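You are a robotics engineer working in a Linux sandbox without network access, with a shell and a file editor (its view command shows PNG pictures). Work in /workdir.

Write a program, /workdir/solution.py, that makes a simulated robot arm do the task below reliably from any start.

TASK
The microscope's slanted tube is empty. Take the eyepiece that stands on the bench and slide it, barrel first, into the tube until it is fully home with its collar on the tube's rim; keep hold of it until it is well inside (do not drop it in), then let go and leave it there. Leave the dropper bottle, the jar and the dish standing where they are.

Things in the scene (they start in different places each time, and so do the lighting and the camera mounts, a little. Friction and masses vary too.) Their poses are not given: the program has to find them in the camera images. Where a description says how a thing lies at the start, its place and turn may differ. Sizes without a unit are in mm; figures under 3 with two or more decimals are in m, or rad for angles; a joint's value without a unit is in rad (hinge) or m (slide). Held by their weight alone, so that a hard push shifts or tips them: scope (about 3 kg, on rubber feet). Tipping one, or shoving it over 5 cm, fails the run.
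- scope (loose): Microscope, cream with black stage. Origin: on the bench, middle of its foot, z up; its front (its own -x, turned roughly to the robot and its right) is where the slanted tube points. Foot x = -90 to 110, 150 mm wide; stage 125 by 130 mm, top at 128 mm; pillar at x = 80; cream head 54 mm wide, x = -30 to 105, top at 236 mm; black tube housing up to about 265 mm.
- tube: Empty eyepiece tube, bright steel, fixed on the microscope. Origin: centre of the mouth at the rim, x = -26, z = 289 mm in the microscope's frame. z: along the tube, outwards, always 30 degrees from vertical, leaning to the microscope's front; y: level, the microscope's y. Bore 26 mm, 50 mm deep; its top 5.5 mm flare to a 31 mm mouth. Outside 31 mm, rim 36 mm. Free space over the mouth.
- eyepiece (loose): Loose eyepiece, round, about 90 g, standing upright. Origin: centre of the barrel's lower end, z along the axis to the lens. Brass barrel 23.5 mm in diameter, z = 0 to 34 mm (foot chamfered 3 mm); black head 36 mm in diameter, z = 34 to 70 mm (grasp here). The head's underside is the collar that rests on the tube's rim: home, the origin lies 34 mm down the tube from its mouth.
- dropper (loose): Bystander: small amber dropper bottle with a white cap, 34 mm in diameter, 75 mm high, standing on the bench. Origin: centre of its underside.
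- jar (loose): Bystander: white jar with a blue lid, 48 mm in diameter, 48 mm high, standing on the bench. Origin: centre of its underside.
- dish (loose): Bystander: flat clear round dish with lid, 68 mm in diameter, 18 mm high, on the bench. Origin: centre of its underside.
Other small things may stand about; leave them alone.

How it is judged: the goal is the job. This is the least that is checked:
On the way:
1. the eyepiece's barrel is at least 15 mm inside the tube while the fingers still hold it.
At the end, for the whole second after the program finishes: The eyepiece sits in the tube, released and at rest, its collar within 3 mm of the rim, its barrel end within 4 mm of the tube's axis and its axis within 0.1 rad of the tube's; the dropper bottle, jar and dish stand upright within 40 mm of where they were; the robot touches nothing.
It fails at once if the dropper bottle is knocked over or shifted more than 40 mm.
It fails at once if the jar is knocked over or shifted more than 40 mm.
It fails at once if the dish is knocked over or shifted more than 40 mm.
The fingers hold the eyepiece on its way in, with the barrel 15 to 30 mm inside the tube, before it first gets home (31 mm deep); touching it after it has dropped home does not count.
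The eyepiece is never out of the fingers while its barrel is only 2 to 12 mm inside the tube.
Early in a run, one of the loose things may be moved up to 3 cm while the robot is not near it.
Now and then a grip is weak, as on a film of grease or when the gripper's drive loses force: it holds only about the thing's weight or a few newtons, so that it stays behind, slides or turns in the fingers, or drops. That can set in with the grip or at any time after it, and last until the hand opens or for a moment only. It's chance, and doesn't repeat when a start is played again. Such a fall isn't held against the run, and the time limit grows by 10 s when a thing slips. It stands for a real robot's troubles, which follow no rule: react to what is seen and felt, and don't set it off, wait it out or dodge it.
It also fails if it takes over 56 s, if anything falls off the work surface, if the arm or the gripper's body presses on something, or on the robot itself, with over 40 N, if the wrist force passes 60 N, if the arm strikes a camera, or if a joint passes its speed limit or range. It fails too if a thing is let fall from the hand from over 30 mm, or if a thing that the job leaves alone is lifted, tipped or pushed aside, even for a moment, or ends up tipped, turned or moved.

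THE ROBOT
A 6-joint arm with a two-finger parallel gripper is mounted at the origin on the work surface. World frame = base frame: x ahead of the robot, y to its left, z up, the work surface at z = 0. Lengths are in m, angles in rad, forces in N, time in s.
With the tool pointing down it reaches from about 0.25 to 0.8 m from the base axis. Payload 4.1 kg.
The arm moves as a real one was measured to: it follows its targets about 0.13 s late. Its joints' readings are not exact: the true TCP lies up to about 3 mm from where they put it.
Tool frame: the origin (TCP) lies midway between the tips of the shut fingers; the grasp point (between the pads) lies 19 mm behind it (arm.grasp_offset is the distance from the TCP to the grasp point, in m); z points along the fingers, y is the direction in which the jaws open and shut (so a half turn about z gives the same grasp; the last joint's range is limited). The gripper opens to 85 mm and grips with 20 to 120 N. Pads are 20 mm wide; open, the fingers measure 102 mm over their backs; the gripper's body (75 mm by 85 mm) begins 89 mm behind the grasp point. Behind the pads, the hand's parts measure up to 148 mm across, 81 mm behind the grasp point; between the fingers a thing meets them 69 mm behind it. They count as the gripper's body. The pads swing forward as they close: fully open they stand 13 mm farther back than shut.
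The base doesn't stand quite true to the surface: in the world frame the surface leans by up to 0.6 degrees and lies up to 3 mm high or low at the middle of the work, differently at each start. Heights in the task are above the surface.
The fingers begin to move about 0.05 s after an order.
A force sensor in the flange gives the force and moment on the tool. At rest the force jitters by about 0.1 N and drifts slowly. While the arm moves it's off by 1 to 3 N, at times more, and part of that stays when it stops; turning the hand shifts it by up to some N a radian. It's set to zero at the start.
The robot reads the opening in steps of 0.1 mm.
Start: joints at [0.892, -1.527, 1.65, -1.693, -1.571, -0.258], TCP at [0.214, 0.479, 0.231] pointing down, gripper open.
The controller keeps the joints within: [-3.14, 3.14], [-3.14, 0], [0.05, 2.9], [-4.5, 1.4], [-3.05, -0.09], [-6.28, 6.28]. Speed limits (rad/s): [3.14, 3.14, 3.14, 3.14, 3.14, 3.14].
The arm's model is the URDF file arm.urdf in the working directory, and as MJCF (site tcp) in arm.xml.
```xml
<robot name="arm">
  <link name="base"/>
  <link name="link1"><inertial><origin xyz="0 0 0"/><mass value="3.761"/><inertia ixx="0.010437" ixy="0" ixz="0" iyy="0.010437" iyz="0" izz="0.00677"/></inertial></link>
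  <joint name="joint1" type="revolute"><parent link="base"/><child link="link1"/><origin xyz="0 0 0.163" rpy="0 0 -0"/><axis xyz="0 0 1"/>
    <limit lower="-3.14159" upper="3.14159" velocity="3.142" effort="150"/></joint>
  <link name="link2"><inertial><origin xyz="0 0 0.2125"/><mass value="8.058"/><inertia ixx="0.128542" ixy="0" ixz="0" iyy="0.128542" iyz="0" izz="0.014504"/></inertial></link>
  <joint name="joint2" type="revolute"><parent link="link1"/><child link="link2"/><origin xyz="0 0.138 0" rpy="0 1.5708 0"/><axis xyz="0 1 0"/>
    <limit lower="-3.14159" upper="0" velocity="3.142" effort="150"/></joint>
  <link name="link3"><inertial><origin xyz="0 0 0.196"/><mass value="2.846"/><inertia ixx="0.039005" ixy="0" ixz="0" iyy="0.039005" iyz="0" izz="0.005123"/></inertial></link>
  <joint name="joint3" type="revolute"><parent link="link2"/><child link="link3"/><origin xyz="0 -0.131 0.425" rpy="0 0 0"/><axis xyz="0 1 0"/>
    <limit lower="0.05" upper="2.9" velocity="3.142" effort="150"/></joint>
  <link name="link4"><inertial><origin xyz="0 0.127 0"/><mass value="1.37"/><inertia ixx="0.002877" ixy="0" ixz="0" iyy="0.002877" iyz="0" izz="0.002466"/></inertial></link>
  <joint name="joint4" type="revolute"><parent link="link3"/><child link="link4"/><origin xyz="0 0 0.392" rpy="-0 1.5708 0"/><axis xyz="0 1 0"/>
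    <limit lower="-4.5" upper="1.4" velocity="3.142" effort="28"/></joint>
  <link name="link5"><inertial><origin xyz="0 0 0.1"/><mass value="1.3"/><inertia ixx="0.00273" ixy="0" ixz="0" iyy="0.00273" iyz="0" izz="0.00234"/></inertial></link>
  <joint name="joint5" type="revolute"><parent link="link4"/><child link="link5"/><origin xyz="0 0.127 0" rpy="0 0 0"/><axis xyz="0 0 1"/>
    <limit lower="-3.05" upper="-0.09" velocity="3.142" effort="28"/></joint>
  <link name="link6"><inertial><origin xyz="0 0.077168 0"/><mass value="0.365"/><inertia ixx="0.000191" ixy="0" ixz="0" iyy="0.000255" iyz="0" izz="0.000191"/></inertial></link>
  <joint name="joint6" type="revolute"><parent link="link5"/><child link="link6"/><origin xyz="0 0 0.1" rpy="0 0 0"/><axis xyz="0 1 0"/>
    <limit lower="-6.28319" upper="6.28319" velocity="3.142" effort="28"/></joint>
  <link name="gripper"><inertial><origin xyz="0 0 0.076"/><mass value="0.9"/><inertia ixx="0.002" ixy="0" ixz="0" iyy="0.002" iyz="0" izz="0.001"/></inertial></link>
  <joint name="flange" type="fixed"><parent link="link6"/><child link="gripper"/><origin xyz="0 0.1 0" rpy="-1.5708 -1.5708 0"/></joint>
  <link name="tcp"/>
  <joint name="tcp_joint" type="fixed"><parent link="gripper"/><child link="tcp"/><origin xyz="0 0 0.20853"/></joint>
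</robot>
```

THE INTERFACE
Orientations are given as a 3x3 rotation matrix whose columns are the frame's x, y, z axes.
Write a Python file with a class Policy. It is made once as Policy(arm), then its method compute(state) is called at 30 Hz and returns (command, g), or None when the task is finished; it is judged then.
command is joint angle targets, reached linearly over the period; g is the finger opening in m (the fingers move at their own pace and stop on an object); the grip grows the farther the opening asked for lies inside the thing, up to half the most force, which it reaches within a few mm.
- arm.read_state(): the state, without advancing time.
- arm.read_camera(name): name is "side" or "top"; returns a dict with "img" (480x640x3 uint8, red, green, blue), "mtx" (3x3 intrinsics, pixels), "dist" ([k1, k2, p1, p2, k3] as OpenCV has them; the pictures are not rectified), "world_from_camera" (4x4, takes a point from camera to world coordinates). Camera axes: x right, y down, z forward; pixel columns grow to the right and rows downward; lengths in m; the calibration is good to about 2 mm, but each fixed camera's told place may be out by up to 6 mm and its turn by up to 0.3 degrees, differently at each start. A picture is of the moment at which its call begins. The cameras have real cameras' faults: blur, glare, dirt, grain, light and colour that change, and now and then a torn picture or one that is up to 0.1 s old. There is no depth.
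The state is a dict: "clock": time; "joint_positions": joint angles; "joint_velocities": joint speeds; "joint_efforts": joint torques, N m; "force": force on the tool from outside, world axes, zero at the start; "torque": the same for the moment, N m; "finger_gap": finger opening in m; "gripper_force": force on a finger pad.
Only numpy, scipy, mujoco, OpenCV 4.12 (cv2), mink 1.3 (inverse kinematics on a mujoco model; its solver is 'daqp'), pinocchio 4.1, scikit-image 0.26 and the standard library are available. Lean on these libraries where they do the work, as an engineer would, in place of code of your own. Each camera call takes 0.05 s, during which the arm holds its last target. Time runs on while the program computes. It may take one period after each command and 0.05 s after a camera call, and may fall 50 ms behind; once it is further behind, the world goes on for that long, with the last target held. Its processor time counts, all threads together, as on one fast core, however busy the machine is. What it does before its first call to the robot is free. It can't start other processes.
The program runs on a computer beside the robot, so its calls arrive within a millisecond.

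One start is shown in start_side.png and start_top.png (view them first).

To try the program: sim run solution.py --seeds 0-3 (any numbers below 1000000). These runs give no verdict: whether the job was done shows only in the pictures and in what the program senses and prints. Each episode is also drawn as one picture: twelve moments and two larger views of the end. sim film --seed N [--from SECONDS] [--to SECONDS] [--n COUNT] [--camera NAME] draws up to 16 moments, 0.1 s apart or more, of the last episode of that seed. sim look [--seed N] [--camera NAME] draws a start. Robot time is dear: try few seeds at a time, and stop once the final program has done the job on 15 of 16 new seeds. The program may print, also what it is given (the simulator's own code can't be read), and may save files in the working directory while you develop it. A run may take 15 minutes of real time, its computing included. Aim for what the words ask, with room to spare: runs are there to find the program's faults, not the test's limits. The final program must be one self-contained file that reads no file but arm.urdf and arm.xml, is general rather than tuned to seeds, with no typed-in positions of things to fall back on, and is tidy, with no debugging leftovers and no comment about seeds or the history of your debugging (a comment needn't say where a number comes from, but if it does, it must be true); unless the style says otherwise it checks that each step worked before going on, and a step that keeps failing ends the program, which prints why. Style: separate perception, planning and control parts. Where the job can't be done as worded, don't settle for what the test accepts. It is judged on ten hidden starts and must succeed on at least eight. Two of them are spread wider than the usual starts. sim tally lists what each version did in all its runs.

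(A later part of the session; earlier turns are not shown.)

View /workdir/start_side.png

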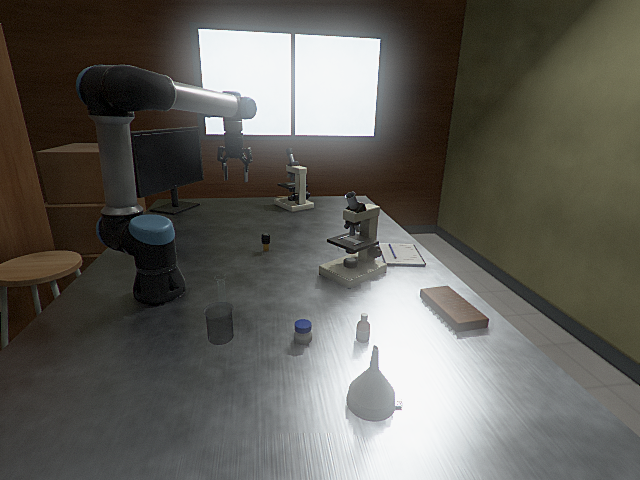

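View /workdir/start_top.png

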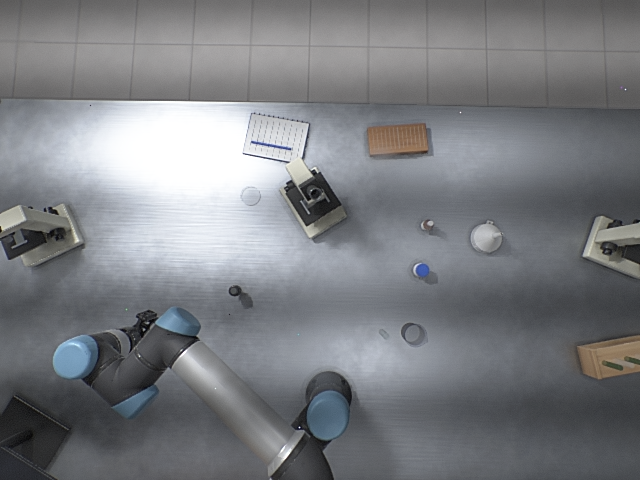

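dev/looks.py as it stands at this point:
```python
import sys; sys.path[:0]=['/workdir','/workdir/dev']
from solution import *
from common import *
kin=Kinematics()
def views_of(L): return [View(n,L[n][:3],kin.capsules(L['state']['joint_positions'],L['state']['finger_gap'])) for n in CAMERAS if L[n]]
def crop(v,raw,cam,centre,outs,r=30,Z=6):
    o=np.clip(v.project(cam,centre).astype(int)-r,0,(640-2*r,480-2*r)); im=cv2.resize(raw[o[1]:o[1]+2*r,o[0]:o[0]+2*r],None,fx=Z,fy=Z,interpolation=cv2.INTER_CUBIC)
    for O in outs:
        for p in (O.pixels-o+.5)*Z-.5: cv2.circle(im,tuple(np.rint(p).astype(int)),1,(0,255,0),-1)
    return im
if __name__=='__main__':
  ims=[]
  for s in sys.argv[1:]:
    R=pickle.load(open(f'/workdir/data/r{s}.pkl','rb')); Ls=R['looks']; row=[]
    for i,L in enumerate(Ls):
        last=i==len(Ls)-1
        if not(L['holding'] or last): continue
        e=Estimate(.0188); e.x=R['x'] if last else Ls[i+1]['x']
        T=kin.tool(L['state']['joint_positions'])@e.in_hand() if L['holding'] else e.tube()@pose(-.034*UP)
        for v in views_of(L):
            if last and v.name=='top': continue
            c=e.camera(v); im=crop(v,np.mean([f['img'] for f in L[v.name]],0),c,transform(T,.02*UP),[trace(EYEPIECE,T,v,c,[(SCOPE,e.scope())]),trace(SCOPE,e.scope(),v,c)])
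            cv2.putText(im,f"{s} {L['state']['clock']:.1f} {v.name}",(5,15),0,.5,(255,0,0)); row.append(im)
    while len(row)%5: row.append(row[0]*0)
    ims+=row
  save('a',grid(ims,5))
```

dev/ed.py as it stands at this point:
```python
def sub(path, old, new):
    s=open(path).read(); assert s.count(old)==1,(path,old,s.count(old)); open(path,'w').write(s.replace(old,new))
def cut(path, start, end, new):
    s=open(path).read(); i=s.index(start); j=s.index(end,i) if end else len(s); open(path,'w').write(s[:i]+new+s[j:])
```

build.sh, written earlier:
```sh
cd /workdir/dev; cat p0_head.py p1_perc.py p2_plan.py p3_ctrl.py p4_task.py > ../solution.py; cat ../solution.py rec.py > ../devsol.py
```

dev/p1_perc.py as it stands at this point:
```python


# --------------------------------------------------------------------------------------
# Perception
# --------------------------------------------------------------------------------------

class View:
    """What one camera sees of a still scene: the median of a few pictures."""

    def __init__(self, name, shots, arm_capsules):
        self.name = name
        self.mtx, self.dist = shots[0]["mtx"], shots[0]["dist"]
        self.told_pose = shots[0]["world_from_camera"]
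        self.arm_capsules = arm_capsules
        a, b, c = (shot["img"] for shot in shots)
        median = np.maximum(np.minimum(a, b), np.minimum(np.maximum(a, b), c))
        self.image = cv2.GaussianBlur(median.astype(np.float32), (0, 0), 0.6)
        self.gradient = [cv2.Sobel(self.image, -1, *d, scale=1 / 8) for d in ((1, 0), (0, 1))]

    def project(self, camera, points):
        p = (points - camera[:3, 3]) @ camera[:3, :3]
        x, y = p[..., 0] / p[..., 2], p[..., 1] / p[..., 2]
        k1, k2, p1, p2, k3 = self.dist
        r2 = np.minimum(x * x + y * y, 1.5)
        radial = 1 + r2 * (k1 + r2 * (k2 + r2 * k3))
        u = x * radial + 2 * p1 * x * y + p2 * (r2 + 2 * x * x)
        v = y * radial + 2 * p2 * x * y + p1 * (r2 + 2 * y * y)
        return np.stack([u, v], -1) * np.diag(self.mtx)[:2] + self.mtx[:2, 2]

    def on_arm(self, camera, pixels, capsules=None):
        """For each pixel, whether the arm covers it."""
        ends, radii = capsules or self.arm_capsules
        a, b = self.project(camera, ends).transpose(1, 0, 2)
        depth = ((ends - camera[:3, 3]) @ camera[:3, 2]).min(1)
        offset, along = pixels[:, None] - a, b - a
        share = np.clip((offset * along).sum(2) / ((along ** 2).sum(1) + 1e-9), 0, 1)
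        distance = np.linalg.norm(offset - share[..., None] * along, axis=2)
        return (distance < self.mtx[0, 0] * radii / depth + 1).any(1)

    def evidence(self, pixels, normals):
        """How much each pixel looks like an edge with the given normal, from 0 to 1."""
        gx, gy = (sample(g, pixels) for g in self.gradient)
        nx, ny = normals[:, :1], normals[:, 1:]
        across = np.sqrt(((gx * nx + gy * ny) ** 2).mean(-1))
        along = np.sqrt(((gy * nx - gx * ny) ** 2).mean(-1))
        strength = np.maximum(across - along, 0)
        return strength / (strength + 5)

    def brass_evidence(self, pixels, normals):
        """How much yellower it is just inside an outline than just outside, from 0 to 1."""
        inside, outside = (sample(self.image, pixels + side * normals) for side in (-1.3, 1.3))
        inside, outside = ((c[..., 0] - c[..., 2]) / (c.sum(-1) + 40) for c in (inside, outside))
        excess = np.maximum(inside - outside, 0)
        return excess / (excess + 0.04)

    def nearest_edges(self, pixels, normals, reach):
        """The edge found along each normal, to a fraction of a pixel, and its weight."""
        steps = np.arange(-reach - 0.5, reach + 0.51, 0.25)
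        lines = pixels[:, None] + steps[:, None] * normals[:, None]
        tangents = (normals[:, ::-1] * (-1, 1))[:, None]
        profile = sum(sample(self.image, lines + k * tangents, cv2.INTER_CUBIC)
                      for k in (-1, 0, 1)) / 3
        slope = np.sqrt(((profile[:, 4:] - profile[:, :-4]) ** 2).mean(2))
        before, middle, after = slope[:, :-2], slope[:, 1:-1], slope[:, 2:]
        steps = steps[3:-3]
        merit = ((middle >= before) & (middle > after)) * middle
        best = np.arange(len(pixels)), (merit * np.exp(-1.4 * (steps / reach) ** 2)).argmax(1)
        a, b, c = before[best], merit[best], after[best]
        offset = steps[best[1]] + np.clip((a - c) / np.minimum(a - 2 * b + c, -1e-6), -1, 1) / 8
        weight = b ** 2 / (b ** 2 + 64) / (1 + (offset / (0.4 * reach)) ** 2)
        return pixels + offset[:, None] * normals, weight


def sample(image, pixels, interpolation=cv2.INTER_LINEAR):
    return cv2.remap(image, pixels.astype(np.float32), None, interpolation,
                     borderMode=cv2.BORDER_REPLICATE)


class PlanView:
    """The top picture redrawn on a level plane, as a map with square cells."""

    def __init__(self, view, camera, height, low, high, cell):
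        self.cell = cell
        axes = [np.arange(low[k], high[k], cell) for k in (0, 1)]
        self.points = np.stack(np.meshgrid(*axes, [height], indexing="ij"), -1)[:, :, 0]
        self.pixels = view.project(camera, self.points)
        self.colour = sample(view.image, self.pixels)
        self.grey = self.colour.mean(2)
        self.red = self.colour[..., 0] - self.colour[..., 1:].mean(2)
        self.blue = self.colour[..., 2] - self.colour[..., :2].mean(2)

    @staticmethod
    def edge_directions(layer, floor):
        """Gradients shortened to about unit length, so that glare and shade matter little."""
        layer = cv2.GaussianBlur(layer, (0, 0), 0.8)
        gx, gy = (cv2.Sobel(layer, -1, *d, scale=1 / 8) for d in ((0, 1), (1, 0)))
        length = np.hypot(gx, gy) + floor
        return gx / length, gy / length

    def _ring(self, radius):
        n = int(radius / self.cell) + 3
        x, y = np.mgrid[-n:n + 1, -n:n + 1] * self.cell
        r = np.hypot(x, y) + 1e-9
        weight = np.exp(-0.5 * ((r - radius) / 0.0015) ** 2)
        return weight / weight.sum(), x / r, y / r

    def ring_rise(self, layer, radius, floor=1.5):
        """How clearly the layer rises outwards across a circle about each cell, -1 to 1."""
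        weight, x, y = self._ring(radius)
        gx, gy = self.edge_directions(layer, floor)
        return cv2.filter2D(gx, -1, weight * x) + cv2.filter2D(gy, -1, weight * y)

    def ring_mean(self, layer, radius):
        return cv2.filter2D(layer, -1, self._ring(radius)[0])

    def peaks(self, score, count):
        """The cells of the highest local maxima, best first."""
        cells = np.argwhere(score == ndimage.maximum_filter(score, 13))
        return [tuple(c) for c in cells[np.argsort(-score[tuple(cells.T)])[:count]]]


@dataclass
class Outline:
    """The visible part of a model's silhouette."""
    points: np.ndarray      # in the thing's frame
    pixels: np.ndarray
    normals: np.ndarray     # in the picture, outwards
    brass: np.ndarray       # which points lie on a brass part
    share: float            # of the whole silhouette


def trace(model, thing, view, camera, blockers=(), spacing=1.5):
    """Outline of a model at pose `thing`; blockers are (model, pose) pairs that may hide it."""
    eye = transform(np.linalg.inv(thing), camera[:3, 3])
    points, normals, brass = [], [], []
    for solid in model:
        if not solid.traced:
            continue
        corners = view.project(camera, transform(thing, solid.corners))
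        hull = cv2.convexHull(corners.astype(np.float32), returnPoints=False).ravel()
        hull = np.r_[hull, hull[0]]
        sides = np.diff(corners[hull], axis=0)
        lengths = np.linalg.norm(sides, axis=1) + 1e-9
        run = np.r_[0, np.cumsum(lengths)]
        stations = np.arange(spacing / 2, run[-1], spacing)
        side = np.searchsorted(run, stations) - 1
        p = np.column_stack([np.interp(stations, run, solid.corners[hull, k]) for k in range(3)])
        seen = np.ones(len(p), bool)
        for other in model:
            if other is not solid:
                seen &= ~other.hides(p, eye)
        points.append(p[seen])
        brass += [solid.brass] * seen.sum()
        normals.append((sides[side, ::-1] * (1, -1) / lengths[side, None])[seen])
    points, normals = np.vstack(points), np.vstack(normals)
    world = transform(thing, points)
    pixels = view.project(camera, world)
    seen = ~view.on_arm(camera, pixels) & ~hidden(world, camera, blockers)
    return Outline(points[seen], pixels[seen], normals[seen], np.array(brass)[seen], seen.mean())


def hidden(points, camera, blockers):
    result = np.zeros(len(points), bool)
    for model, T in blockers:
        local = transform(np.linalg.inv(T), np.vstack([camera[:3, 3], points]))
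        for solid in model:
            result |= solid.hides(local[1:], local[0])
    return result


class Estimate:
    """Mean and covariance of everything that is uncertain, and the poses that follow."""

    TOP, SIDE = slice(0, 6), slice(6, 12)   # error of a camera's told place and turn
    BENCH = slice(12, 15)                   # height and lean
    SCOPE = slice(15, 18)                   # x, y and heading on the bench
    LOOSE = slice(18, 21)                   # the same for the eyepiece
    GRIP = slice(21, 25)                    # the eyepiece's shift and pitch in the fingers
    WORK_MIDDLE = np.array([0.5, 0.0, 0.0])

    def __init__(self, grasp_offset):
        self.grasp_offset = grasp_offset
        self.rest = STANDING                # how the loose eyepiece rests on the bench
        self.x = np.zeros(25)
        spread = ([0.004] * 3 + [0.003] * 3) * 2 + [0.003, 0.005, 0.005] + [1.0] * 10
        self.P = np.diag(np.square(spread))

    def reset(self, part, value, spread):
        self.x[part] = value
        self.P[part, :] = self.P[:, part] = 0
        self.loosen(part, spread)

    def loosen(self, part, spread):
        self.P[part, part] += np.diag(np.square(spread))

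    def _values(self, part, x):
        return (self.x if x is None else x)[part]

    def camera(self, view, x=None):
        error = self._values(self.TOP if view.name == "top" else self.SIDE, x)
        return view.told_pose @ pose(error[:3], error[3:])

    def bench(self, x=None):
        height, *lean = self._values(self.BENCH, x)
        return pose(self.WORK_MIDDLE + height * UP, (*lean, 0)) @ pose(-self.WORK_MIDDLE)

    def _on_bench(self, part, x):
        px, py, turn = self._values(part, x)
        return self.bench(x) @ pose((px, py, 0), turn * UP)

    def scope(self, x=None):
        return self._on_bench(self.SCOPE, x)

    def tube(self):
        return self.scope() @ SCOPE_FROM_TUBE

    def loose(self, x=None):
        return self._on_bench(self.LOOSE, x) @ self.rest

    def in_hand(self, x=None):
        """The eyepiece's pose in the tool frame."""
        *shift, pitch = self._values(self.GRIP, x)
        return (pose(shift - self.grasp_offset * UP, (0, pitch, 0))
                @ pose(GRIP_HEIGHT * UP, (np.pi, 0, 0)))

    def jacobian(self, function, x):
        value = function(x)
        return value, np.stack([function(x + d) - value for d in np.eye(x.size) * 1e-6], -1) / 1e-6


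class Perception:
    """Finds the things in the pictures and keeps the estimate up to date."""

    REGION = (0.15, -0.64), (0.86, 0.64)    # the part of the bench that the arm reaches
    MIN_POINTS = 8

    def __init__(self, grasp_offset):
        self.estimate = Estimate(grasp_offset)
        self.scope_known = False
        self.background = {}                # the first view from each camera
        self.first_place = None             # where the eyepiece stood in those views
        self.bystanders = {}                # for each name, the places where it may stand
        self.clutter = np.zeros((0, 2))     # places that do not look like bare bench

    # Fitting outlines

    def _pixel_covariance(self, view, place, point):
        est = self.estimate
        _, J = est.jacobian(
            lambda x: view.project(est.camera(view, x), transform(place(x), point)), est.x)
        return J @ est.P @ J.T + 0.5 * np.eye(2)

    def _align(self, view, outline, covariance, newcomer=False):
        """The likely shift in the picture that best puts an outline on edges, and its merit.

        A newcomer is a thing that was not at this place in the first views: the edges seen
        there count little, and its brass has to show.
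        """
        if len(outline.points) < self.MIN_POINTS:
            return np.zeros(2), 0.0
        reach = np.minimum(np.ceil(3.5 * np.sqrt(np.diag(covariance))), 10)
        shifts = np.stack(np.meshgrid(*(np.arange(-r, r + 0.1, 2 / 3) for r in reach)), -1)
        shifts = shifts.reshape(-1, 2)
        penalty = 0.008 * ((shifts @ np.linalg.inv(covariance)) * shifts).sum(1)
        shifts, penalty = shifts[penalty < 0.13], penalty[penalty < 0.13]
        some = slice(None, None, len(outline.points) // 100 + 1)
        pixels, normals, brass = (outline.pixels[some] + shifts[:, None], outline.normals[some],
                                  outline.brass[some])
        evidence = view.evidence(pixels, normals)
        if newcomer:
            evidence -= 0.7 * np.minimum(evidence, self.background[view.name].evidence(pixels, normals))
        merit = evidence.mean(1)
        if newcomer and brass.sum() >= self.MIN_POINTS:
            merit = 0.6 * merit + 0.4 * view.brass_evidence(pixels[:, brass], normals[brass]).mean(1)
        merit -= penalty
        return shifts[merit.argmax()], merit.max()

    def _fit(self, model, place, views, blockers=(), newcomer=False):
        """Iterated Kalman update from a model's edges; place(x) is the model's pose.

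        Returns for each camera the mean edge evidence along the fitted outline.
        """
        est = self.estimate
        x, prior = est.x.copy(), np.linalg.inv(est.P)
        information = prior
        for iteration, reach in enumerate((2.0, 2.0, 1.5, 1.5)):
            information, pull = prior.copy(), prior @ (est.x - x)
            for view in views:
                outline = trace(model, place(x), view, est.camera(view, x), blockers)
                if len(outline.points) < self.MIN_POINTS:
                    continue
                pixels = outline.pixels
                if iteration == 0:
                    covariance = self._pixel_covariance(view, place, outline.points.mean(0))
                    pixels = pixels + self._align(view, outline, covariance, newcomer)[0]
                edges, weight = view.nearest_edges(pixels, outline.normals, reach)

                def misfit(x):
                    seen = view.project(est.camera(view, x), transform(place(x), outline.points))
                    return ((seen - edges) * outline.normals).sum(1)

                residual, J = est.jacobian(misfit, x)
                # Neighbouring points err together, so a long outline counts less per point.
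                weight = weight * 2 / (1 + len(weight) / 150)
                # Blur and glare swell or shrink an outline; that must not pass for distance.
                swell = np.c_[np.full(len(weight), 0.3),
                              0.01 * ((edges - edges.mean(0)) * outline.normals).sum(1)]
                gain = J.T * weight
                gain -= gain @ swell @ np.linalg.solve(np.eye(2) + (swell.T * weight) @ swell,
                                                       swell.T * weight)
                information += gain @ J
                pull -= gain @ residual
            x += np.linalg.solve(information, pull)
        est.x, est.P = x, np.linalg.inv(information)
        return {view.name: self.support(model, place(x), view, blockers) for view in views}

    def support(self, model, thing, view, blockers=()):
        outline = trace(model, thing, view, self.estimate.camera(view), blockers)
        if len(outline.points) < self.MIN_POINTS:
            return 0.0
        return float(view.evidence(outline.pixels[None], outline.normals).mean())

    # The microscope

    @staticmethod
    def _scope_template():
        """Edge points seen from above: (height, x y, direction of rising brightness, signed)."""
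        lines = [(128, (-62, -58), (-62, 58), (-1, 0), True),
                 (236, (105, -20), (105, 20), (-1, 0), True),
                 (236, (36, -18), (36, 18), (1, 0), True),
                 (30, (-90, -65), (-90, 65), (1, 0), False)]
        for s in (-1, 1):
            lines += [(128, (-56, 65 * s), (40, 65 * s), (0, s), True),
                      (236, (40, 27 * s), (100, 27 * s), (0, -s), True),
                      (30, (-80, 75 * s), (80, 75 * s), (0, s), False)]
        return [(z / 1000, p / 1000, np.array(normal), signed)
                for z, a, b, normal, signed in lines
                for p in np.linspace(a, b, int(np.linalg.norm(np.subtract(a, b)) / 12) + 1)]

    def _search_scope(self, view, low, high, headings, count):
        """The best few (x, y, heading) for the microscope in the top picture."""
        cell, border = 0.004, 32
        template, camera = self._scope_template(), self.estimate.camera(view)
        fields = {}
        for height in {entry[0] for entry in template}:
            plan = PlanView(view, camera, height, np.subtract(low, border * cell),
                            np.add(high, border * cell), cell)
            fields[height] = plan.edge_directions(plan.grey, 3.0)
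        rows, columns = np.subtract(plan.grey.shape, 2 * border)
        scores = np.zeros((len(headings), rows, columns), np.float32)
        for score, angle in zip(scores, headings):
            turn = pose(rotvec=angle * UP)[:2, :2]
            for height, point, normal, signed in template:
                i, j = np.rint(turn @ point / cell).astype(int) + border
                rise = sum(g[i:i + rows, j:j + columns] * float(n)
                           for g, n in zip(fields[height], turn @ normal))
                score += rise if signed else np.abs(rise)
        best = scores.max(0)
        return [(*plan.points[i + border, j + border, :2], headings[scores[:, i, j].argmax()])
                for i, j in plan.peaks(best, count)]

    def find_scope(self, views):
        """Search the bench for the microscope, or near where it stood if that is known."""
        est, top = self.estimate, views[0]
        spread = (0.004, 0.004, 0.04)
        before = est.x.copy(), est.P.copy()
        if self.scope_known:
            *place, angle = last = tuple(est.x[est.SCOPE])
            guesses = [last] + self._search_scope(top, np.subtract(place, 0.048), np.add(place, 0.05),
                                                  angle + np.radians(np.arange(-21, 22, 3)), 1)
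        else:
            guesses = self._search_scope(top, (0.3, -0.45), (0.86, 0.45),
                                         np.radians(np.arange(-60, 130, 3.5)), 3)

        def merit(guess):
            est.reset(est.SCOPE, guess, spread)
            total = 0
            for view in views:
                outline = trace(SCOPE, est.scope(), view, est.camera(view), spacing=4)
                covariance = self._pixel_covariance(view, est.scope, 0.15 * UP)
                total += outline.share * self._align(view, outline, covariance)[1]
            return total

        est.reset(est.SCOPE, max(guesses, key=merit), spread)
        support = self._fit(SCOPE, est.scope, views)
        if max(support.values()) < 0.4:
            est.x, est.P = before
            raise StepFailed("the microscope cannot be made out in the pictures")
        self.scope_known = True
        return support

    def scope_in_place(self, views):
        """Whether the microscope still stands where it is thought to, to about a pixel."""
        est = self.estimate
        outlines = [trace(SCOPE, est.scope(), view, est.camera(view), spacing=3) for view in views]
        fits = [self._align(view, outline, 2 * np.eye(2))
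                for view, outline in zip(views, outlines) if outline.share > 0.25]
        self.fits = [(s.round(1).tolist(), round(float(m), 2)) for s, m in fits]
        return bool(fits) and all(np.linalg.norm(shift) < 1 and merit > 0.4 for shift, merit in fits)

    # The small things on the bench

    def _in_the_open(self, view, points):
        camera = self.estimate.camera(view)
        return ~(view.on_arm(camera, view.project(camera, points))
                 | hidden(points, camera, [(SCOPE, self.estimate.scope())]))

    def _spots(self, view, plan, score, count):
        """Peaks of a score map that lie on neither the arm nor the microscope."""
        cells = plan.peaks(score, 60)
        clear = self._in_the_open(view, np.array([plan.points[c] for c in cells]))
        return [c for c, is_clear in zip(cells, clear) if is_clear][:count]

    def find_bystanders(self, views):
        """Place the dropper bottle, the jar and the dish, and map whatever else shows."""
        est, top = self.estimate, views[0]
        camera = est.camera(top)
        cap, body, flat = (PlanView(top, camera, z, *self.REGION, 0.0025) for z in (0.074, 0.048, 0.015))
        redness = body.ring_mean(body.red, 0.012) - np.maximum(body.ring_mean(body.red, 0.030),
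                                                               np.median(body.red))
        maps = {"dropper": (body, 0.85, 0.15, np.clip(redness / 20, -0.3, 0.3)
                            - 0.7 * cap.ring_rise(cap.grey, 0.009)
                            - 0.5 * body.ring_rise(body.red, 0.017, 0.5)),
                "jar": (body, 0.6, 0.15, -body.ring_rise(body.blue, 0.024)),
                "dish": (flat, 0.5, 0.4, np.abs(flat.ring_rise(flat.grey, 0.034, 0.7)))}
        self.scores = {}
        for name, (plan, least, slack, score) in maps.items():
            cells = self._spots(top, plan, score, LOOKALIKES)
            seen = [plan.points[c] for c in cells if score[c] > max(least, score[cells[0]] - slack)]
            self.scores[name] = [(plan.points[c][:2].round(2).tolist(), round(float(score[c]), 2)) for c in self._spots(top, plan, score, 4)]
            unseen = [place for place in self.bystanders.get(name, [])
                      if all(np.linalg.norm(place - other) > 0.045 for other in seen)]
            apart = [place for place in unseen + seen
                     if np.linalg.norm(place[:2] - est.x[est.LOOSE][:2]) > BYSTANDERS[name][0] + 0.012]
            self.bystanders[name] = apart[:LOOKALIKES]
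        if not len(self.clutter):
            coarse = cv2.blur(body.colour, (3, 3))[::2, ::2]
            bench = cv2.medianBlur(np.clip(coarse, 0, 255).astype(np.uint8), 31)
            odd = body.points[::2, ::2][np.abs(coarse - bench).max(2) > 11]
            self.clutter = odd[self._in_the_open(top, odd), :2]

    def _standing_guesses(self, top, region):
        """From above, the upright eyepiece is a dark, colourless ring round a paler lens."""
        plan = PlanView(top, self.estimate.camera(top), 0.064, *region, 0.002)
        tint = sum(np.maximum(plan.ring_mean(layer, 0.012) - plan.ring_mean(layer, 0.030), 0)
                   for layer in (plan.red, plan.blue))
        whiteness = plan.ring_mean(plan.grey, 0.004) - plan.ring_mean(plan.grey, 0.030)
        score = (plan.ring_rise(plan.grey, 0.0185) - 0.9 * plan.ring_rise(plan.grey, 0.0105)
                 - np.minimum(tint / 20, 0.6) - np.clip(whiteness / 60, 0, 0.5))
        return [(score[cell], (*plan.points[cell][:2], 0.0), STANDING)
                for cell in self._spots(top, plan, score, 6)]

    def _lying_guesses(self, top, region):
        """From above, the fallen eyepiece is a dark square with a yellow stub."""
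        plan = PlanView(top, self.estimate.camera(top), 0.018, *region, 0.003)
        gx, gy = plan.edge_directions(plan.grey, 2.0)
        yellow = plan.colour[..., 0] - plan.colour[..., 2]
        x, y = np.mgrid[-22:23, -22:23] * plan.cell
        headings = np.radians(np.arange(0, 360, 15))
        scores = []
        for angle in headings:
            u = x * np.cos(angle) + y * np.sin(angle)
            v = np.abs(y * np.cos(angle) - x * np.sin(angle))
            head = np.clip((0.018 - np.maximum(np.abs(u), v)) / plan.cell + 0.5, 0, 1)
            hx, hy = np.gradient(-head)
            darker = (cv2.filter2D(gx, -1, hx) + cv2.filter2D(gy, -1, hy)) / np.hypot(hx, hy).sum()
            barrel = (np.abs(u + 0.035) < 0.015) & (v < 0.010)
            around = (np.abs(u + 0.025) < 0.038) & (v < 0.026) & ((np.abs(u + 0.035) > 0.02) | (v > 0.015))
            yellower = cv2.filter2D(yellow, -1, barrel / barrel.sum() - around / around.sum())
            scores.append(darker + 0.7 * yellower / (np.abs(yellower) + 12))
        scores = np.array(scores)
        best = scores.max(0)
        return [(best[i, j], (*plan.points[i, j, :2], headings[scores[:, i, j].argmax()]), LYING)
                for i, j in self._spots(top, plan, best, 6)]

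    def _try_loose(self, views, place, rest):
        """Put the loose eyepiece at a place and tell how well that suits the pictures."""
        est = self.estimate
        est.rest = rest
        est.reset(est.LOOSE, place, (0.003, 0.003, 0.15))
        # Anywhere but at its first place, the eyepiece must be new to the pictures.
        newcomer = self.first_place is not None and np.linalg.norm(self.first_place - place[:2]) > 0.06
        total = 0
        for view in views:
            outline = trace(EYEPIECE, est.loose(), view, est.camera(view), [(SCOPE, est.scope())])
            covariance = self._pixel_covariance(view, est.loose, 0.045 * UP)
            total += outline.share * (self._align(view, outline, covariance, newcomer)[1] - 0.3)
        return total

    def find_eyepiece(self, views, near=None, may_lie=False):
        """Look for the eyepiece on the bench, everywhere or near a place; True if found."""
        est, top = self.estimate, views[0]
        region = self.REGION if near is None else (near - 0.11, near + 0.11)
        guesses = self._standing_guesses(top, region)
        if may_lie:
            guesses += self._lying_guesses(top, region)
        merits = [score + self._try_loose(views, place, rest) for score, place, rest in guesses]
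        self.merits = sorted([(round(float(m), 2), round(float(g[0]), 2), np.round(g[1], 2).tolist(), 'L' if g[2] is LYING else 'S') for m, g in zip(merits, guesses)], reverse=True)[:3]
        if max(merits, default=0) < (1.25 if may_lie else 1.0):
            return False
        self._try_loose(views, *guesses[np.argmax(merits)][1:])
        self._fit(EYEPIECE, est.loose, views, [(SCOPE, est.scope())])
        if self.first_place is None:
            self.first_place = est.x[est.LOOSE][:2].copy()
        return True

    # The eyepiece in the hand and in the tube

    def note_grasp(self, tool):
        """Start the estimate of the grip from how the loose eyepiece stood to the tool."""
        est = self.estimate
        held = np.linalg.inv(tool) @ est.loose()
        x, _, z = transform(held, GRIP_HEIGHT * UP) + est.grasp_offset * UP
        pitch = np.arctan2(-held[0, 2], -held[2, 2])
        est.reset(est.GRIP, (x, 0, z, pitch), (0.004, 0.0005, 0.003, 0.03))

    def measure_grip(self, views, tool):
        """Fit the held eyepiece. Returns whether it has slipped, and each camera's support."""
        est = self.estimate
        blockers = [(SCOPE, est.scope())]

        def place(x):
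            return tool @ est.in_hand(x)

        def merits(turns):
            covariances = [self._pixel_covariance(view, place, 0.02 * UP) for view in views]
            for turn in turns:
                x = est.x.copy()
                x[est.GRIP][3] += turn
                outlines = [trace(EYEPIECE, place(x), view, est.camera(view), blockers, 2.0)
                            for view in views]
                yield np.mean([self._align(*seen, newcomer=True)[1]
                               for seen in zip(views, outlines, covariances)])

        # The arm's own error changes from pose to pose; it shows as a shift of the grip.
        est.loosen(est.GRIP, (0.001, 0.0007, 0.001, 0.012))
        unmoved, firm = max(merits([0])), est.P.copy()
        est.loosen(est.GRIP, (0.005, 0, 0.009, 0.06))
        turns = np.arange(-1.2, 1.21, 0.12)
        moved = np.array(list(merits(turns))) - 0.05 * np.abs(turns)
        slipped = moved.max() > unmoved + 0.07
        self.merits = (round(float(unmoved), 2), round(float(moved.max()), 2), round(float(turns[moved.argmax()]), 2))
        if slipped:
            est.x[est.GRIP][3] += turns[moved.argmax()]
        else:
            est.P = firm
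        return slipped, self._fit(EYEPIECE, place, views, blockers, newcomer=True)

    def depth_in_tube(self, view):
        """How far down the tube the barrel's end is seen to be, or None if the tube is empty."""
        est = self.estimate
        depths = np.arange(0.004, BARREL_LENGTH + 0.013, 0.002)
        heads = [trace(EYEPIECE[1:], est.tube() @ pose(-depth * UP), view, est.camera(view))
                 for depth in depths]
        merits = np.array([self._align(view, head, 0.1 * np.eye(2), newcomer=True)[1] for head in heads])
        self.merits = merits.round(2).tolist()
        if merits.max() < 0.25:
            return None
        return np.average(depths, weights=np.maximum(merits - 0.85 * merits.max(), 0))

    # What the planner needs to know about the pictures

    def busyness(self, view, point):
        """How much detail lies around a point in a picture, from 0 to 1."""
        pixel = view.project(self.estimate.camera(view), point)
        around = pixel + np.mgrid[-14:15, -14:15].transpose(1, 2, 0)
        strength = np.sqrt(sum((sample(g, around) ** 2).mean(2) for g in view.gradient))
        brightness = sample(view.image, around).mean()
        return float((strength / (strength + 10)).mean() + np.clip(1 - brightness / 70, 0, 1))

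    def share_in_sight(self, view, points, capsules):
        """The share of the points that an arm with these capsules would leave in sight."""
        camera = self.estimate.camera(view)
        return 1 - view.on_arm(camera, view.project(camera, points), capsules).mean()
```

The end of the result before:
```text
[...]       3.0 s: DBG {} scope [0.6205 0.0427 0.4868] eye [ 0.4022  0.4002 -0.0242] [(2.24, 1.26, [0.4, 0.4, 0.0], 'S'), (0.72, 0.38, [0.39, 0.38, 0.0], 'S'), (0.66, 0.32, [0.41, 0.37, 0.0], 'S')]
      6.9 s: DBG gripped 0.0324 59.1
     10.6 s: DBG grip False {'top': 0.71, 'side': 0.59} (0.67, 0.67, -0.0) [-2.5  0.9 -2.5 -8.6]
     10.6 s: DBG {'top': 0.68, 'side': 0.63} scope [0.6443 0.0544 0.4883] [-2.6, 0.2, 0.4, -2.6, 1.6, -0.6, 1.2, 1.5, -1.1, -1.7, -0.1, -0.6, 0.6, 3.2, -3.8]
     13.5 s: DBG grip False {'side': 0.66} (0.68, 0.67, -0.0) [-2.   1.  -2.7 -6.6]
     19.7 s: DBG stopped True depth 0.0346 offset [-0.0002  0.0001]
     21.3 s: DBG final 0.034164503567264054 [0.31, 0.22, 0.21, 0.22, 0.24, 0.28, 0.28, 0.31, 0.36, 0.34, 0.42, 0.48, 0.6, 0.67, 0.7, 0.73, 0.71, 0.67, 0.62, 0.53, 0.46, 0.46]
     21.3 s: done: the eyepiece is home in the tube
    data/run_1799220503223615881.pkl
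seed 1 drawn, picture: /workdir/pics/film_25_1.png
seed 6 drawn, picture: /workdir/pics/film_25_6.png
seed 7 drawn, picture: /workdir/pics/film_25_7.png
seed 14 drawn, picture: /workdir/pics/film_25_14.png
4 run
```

```bash
cd /workdir; cat > dev/t3.py <<'E'
from looks import *
import glob,re,time
np.set_printoptions(linewidth=200,suppress=True)
for f in sorted(glob.glob('/workdir/data/r[0-9]*.pkl')):
    R=pickle.load(open(f,'rb')); Ls=R['looks']; bg={v.name:v for v in views_of(Ls[0])}
    H=[i for i,L in enumerate(Ls) if L['holding']][-2:]
    for i in H:
        L=Ls[i]; V=views_of(L); V=V if i==H[0] else V[1:]; tool=kin.tool(L['state']['joint_positions']); out=[]
        for slide,turn,dx in ((0,0,0),(.006,0,0),(.014,0,0),(0,.12,0),(0,-.3,0),(.008,.5,.003)):
            P=Perception(.0188); P.background=bg; e=P.estimate; e.x=L['x'].copy(); e.P=L['P'].copy(); e.x[21:]-=(dx,0,slide,turn)
            t=time.time(); sl,sup=P.measure_grip(V,tool); t=time.time()-t
            tip=transform(np.linalg.inv(e.tube())@tool@e.in_hand(),0*UP)
            if not out: ref=tip; rp=e.x[24]
            out.append(f"{'S' if sl else '-'} {P.merits[0]:.2f}/{P.merits[1]:.2f} e{np.linalg.norm(tip-ref)*1000:4.1f} p{e.x[24]-rp:+.2f}")
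        print(f[14:-4].ljust(4),'show ' if i==H[0] else 'entry',' | '.join(out),round(t,2))
E
python dev/t3.py; python dev/looks.py 14 1 6 7
```

View /workdir/pics/a.png

```text
r0   show  - 0.46/0.46 e 0.0 p+0.00 | - 0.44/0.46 e 0.4 p+0.00 | S 0.39/0.47 e 0.9 p-0.03 | - 0.46/0.47 e 2.0 p-0.07 | S 0.29/0.46 e 0.6 p-0.02 | S 0.31/0.46 e 1.0 p-0.03 0.19
r0   entry - 0.38/0.41 e 0.0 p+0.00 | - 0.34/0.39 e 5.0 p+0.01 | S 0.25/0.39 e 2.2 p-0.06 | - 0.40/0.42 e 4.4 p-0.09 | S 0.17/0.39 e 1.5 p-0.04 | S 0.22/0.39 e 1.2 p-0.03 0.13
r1   show  - 0.60/0.60 e 0.0 p+0.00 | - 0.61/0.61 e 0.6 p-0.00 | - 0.58/0.62 e 1.0 p-0.00 | - 0.56/0.60 e 8.7 p-0.13 | - 0.52/0.58 e 5.5 p+0.25 | S 0.32/0.59 e 0.4 p+0.01 0.19
r1   entry - 0.54/0.55 e 0.0 p+0.00 | - 0.49/0.53 e 6.4 p+0.01 | S 0.34/0.50 e 2.4 p-0.04 | - 0.52/0.54 e 4.1 p-0.10 | S 0.21/0.54 e 3.3 p-0.06 | S 0.13/0.51 e 2.7 p-0.04 0.11
r11  show  - 0.63/0.64 e 0.0 p+0.00 | - 0.64/0.64 e 0.4 p+0.00 | - 0.59/0.64 e 1.2 p+0.00 | - 0.62/0.64 e 2.8 p-0.07 | S 0.50/0.62 e 0.7 p+0.01 | S 0.30/0.61 e 0.3 p-0.00 0.19
r11  entry - 0.53/0.54 e 0.0 p+0.00 | - 0.51/0.55 e 5.8 p-0.00 | S 0.38/0.55 e 0.4 p+0.00 | - 0.52/0.53 e 5.1 p-0.10 | S 0.24/0.53 e 1.0 p-0.02 | S 0.15/0.55 e 0.7 p-0.00 0.13
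r12  show  - 0.58/0.60 e 0.0 p+0.00 | - 0.60/0.61 e 0.3 p+0.00 | - 0.56/0.60 e 4.4 p+0.02 | - 0.60/0.61 e 2.0 p-0.09 | S 0.48/0.58 e 2.0 p-0.09 | S 0.42/0.60 e 3.0 p-0.17 0.23
r12  entry - 0.70/0.71 e 0.0 p+0.00 | S 0.67/0.74 e 3.0 p+0.01 | S 0.43/0.72 e 2.8 p+0.01 | S 0.54/0.70 e 3.1 p+0.01 | S 0.40/0.70 e 3.3 p+0.03 | S 0.06/0.67 e 2.9 p+0.01 0.1
r13  show  - 0.65/0.65 e 0.0 p+0.00 | - 0.64/0.66 e 0.1 p+0.00 | S 0.56/0.64 e 0.2 p-0.00 | - 0.60/0.65 e 2.3 p-0.06 | S 0.50/0.64 e 0.2 p+0.01 | S 0.31/0.63 e 0.3 p-0.01 0.23
r13  entry - 0.62/0.64 e 0.0 p+0.00 | - 0.62/0.66 e 5.5 p+0.01 | S 0.47/0.67 e 3.3 p-0.07 | - 0.64/0.65 e 4.0 p-0.09 | S 0.20/0.64 e 3.1 p-0.06 | S 0.24/0.65 e 3.7 p-0.08 0.12
r14  show  - 0.66/0.66 e 0.0 p+0.00 | - 0.68/0.68 e 0.3 p-0.00 | - 0.67/0.69 e 0.9 p-0.00 | - 0.62/0.66 e 1.7 p-0.06 | S 0.56/0.65 e 0.3 p-0.01 | S 0.36/0.66 e 0.4 p-0.00 0.21
r14  entry - 0.49/0.51 e 0.0 p+0.00 | - 0.43/0.49 e 7.7 p+0.01 | S 0.26/0.48 e 4.0 p+0.13 | S 0.41/0.51 e 5.0 p+0.06 | S 0.18/0.51 e 4.8 p+0.01 | S 0.16/0.46 e 4.9 p-0.04 0.11
r2   show  - 0.74/0.74 e 0.0 p+0.00 | - 0.71/0.74 e 0.1 p+0.00 | S 0.65/0.72 e 0.1 p-0.00 | - 0.69/0.74 e 1.7 p-0.05 | S 0.58/0.73 e 0.2 p+0.01 | S 0.32/0.73 e 0.1 p-0.00 0.23
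r2   entry - 0.41/0.41 e 0.0 p+0.00 | - 0.40/0.43 e 5.1 p-0.00 | S 0.30/0.41 e 0.4 p-0.02 | - 0.36/0.41 e 5.3 p-0.11 | S 0.24/0.41 e 0.7 p-0.04 | S 0.09/0.39 e 0.4 p-0.03 0.11
r3   show  - 0.69/0.70 e 0.0 p+0.00 | - 0.69/0.70 e 0.2 p-0.00 | - 0.63/0.68 e 0.7 p-0.00 | - 0.65/0.69 e 3.1 p-0.07 | S 0.53/0.68 e 0.2 p-0.01 | S 0.35/0.68 e 0.1 p+0.00 0.18
r3   entry - 0.70/0.70 e 0.0 p+0.00 | - 0.70/0.72 e 3.7 p+0.00 | S 0.61/0.69 e 0.2 p-0.00 | S 0.60/0.69 e 0.8 p-0.01 | S 0.26/0.67 e 0.8 p-0.01 | S 0.19/0.65 e 0.3 p-0.01 0.13
r6   show  - 0.66/0.66 e 0.0 p+0.00 | - 0.65/0.66 e 0.2 p-0.00 | - 0.62/0.66 e 0.5 p-0.00 | - 0.63/0.65 e 2.3 p-0.06 | S 0.52/0.63 e 0.1 p-0.00 | S 0.30/0.63 e 0.1 p+0.01 0.24
r6   entry - 0.58/0.59 e 0.0 p+0.00 | - 0.56/0.59 e 4.7 p+0.00 | S 0.41/0.57 e 0.3 p-0.01 | - 0.52/0.58 e 4.5 p-0.10 | S 0.25/0.57 e 0.7 p+0.01 | S 0.06/0.56 e 0.4 p-0.01 0.11
r7   show  - 0.67/0.67 e 0.0 p+0.00 | - 0.67/0.68 e 0.7 p+0.00 | - 0.64/0.67 e 1.7 p+0.01 | - 0.63/0.67 e 4.1 p-0.09 | S 0.48/0.64 e 1.3 p+0.02 | S 0.40/0.64 e 0.5 p-0.01 0.2
r7   entry - 0.68/0.67 e 0.0 p+0.00 | - 0.63/0.67 e 4.7 p-0.00 | S 0.41/0.61 e 0.3 p+0.00 | S 0.55/0.67 e 0.7 p+0.00 | S 0.28/0.66 e 1.2 p+0.02 | S 0.10/0.60 e 0.3 p-0.00 0.12
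r8   show  - 0.65/0.66 e 0.0 p+0.00 | - 0.65/0.69 e 0.5 p-0.00 | S 0.57/0.67 e 0.1 p+0.00 | - 0.64/0.66 e 2.7 p-0.08 | S 0.51/0.66 e 0.6 p-0.01 | S 0.23/0.66 e 0.1 p+0.00 0.16
r8   entry - 0.67/0.68 e 0.0 p+0.00 | - 0.71/0.73 e 4.0 p-0.00 | S 0.63/0.71 e 0.8 p-0.00 | S 0.56/0.67 e 0.4 p-0.00 | S 0.37/0.64 e 0.5 p-0.02 | S 0.13/0.67 e 0.7 p-0.00 0.09
r9   show  - 0.66/0.66 e 0.0 p+0.00 | - 0.64/0.65 e 0.3 p-0.00 | S 0.57/0.65 e 4.0 p-0.03 | - 0.61/0.65 e 3.9 p-0.09 | S 0.51/0.64 e 0.2 p+0.01 | S 0.34/0.64 e 0.0 p+0.00 0.27
r9   entry - 0.73/0.74 e 0.0 p+0.00 | - 0.73/0.75 e 3.7 p-0.00 | S 0.67/0.76 e 0.3 p-0.01 | S 0.63/0.73 e 0.6 p-0.01 | S 0.27/0.70 e 0.7 p-0.02 | S 0.15/0.70 e 0.3 p-0.01 0.14
```

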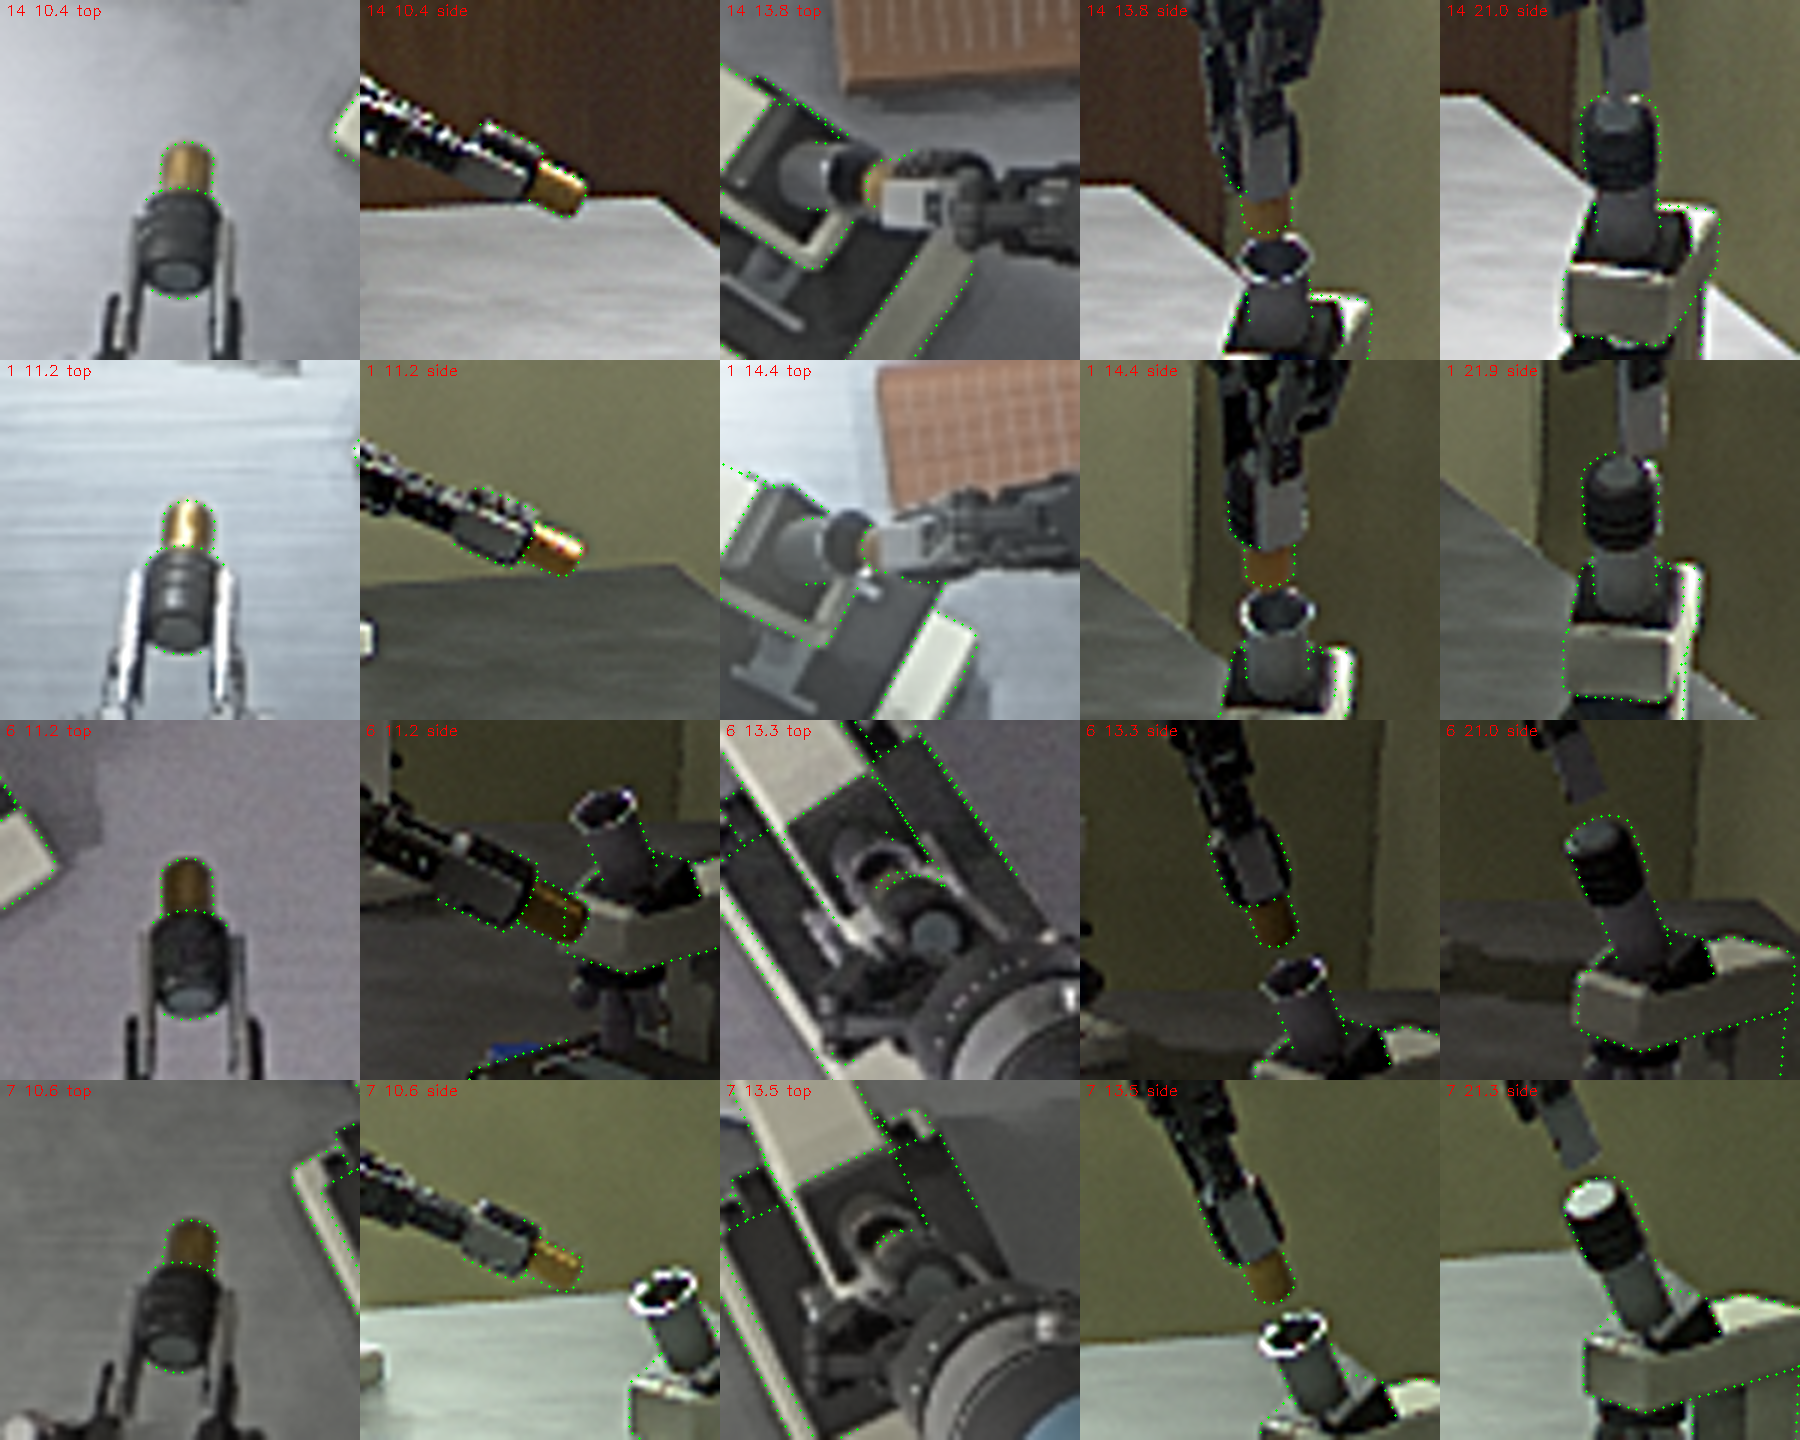

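```bash
cd /workdir; python - <<'E'
import sys; sys.path.insert(0,'dev')
from ed import *
sub('dev/p1_perc.py','est.loosen(est.GRIP, (0.001, 0.0007, 0.001, 0.012))','est.loosen(est.GRIP, self.DRIFT)')
sub('dev/p1_perc.py','    MIN_POINTS = 8\n','    MIN_POINTS = 8\n    DRIFT = (0.001, 0.0007, 0.001, 0.012)\n    FLOOR = 0.5\n')
sub('dev/p1_perc.py','J.T + 0.5 * np.eye(2)','J.T + self.FLOOR * np.eye(2)')
E
sh dev/build.sh; cat > dev/t4.py <<'E'
from looks import *
import glob,re,time,copy
np.set_printoptions(linewidth=200,suppress=True)
cfg=eval(sys.argv[1]); Perception.DRIFT=cfg[0]; Perception.FLOOR=cfg[1]
E=[]
for f in sorted(glob.glob('/workdir/data/r[0-9]*.pkl')):
    R=pickle.load(open(f,'rb')); Ls=R['looks']; H=[i for i,L in enumerate(Ls) if L['holding']][-2:]
    P=Perception(.0188); P.background={v.name:v for v in views_of(Ls[0])}; e=P.estimate; P.scope_known=True
    e.x=Ls[H[0]]['x'].copy(); e.P=Ls[H[0]]['P'].copy()
    V=views_of(Ls[H[0]]); s0=P.measure_grip(V,kin.tool(Ls[H[0]]['state']['joint_positions']))[0]; P.find_scope(V)
    seat=[l for l in R['log'] if l[0]['gripper_force']>50][-3][0]; T=kin.tool(seat['joint_positions'])
    err=lambda e:transform(np.linalg.inv(e.tube())@T@e.in_hand(),0*UP)*1000+(0,0,34.4)
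    a=err(e); V=views_of(Ls[H[1]]); tool=kin.tool(Ls[H[1]]['state']['joint_positions']); out=[]; x,PP=e.x.copy(),e.P.copy()
    for slide,turn in ((0,0),(.006,0),(0,.12)):
        e.x=x.copy(); e.P=PP.copy(); e.x[23:]-=(slide,turn); s=P.measure_grip(V[1:],tool)[0]; out.append((err(e),s,e.x[24]))
    E.append([a]+[o[0] for o in out])
    print(f[14:-4].ljust(4),s0,a.round(1),*[f"| {o[0].round(1)} {'S' if o[1] else '-'} {o[2]:+.3f}" for o in out],P.scope_in_place(V),P.fits)
print(cfg,np.sqrt((np.array(E)**2).mean(0)).round(2).tolist())
E
i=0; for c in "(.001,.0007,.001,.012),.5" "(.001,.0007,.001,.012),.15" "(.0018,.0012,.002,.025),.15" "(.0025,.002,.003,.03),.15"; do i=$((i+1)); python dev/t4.py "$c" > dev/o$i.txt & done; wait; cat dev/o3.txt; tail -qn1 dev/o[1-4].txt
```

```text
r0   False [0.2 0.1 0.1] | [-0.1 -0.1 -0.6] - -0.043 | [-0.4 -0.6  1.9] - -0.042 | [-3.   0.5 -0.5] - -0.111 True [([-0.3, -0.3], 0.67), ([0.3, -0.3], 0.6)]
r1   False [ 1.3 -1.4  4.2] | [-0.3  0.2  2.1] - -0.008 | [-0.5 -0.   6.8] - +0.003 | [-2.6  1.8  2.1] - -0.086 True [([0.3, -0.3], 0.64), ([-0.3, 0.3], 0.67)]
r11  False [ 2.1 -0.8  1.6] | [ 0.  -0.1  0.8] - +0.005 | [-0.4 -0.8  2.5] - +0.001 | [-3.5  0.8  1.3] - -0.073 True [([-0.3, -0.3], 0.71), ([-0.3, 0.3], 0.63)]
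r12  False [ 1.6 -0.4  4.2] | [-0.5  0.1  1.6] - -0.009 | [-0.8  0.6 -0.2] S -0.004 | [-0.8  0.6 -0.4] S -0.005 True [([-0.3, -0.3], 0.62), ([0.3, -0.3], 0.61)]
r13  False [ 2.1 -1.8  1.8] | [-0.8 -0.5  1.2] - -0.052 | [-0.7 -1.3  4.1] - -0.045 | [-3.1  0.5  1.4] - -0.115 True [([-0.3, -0.3], 0.56), ([0.3, -0.3], 0.64)]
r14  False [ 1.2 -1.7  5.8] | [-1.  -0.1  2.6] - -0.017 | [-0.6 -0.2  8.7] - -0.002 | [ 0.3  0.  -0.2] S +0.093 True [([0.3, -0.3], 0.74), ([0.3, 0.3], 0.73)]
r2   False [-0.8 -0.  -0.9] | [ 0.1 -0.4 -0.4] - -0.012 | [-0.2 -0.7  3.3] - -0.009 | [-0.1 -0.3 -0.2] S -0.027 True [([-0.3, -0.3], 0.64), ([-0.3, -0.3], 0.69)]
r3   False [ 0.1 -1.  -1. ] | [-0.5 -0.4 -0.9] - -0.001 | [-1.2 -1.1  1.6] - -0.001 | [-2.1  0.6 -0.6] - -0.051 True [([-0.3, 0.3], 0.65), ([0.3, 0.3], 0.67)]
r6   False [-0.3  0.3  1.7] | [ 0.  -0.2  1.2] - +0.006 | [-0.3 -0.8  3.8] - +0.010 | [-3.1  1.4  1. ] - -0.074 True [([0.3, 0.3], 0.69), ([-0.3, -0.3], 0.56)]
r7   False [-0.1 -0.1  1. ] | [ 0.1 -0.4  0.1] - -0.006 | [-0.2 -1.2  3.1] - -0.006 | [ 0.3 -0.3 -0.2] S -0.003 True [([0.3, -0.3], 0.65), ([0.3, -0.3], 0.64)]
r8   False [ 0.5  1.5 -3.1] | [ 1.2  0.8 -2. ] - +0.005 | [0.3 0.2 0.7] - +0.005 | [ 1.1  0.8 -1.5] S +0.002 True [([-0.3, 0.3], 0.7), ([-0.3, 0.3], 0.58)]
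r9   False [-0.5  1.2  0.3] | [-0.   0.   0.1] - -0.005 | [-1.1 -0.6  2.6] - -0.005 | [ 0.1  0.4 -0.1] S -0.013 True [([-0.3, -0.3], 0.75), ([-0.3, -0.3], 0.73)]
((0.0018, 0.0012, 0.002, 0.025), 0.15) [[1.16, 1.06, 2.73], [0.56, 0.35, 1.37], [0.65, 0.77, 4.02], [2.12, 0.82, 1.01]]
((0.001, 0.0007, 0.001, 0.012), 0.5) [[1.1, 1.03, 2.63], [0.41, 0.41, 1.86], [0.54, 0.53, 5.9], [2.66, 1.09, 1.21]]
((0.001, 0.0007, 0.001, 0.012), 0.15) [[1.1, 1.03, 2.63], [0.41, 0.42, 1.86], [0.94, 0.54, 3.5], [2.45, 0.99, 1.24]]
((0.0018, 0.0012, 0.002, 0.025), 0.15) [[1.16, 1.06, 2.73], [0.56, 0.35, 1.37], [0.65, 0.77, 4.02], [2.12, 0.82, 1.01]]
((0.0025, 0.002, 0.003, 0.03), 0.15) [[1.25, 1.1, 2.83], [0.78, 0.43, 1.04], [1.21, 1.14, 2.8], [2.17, 1.03, 0.97]]
```

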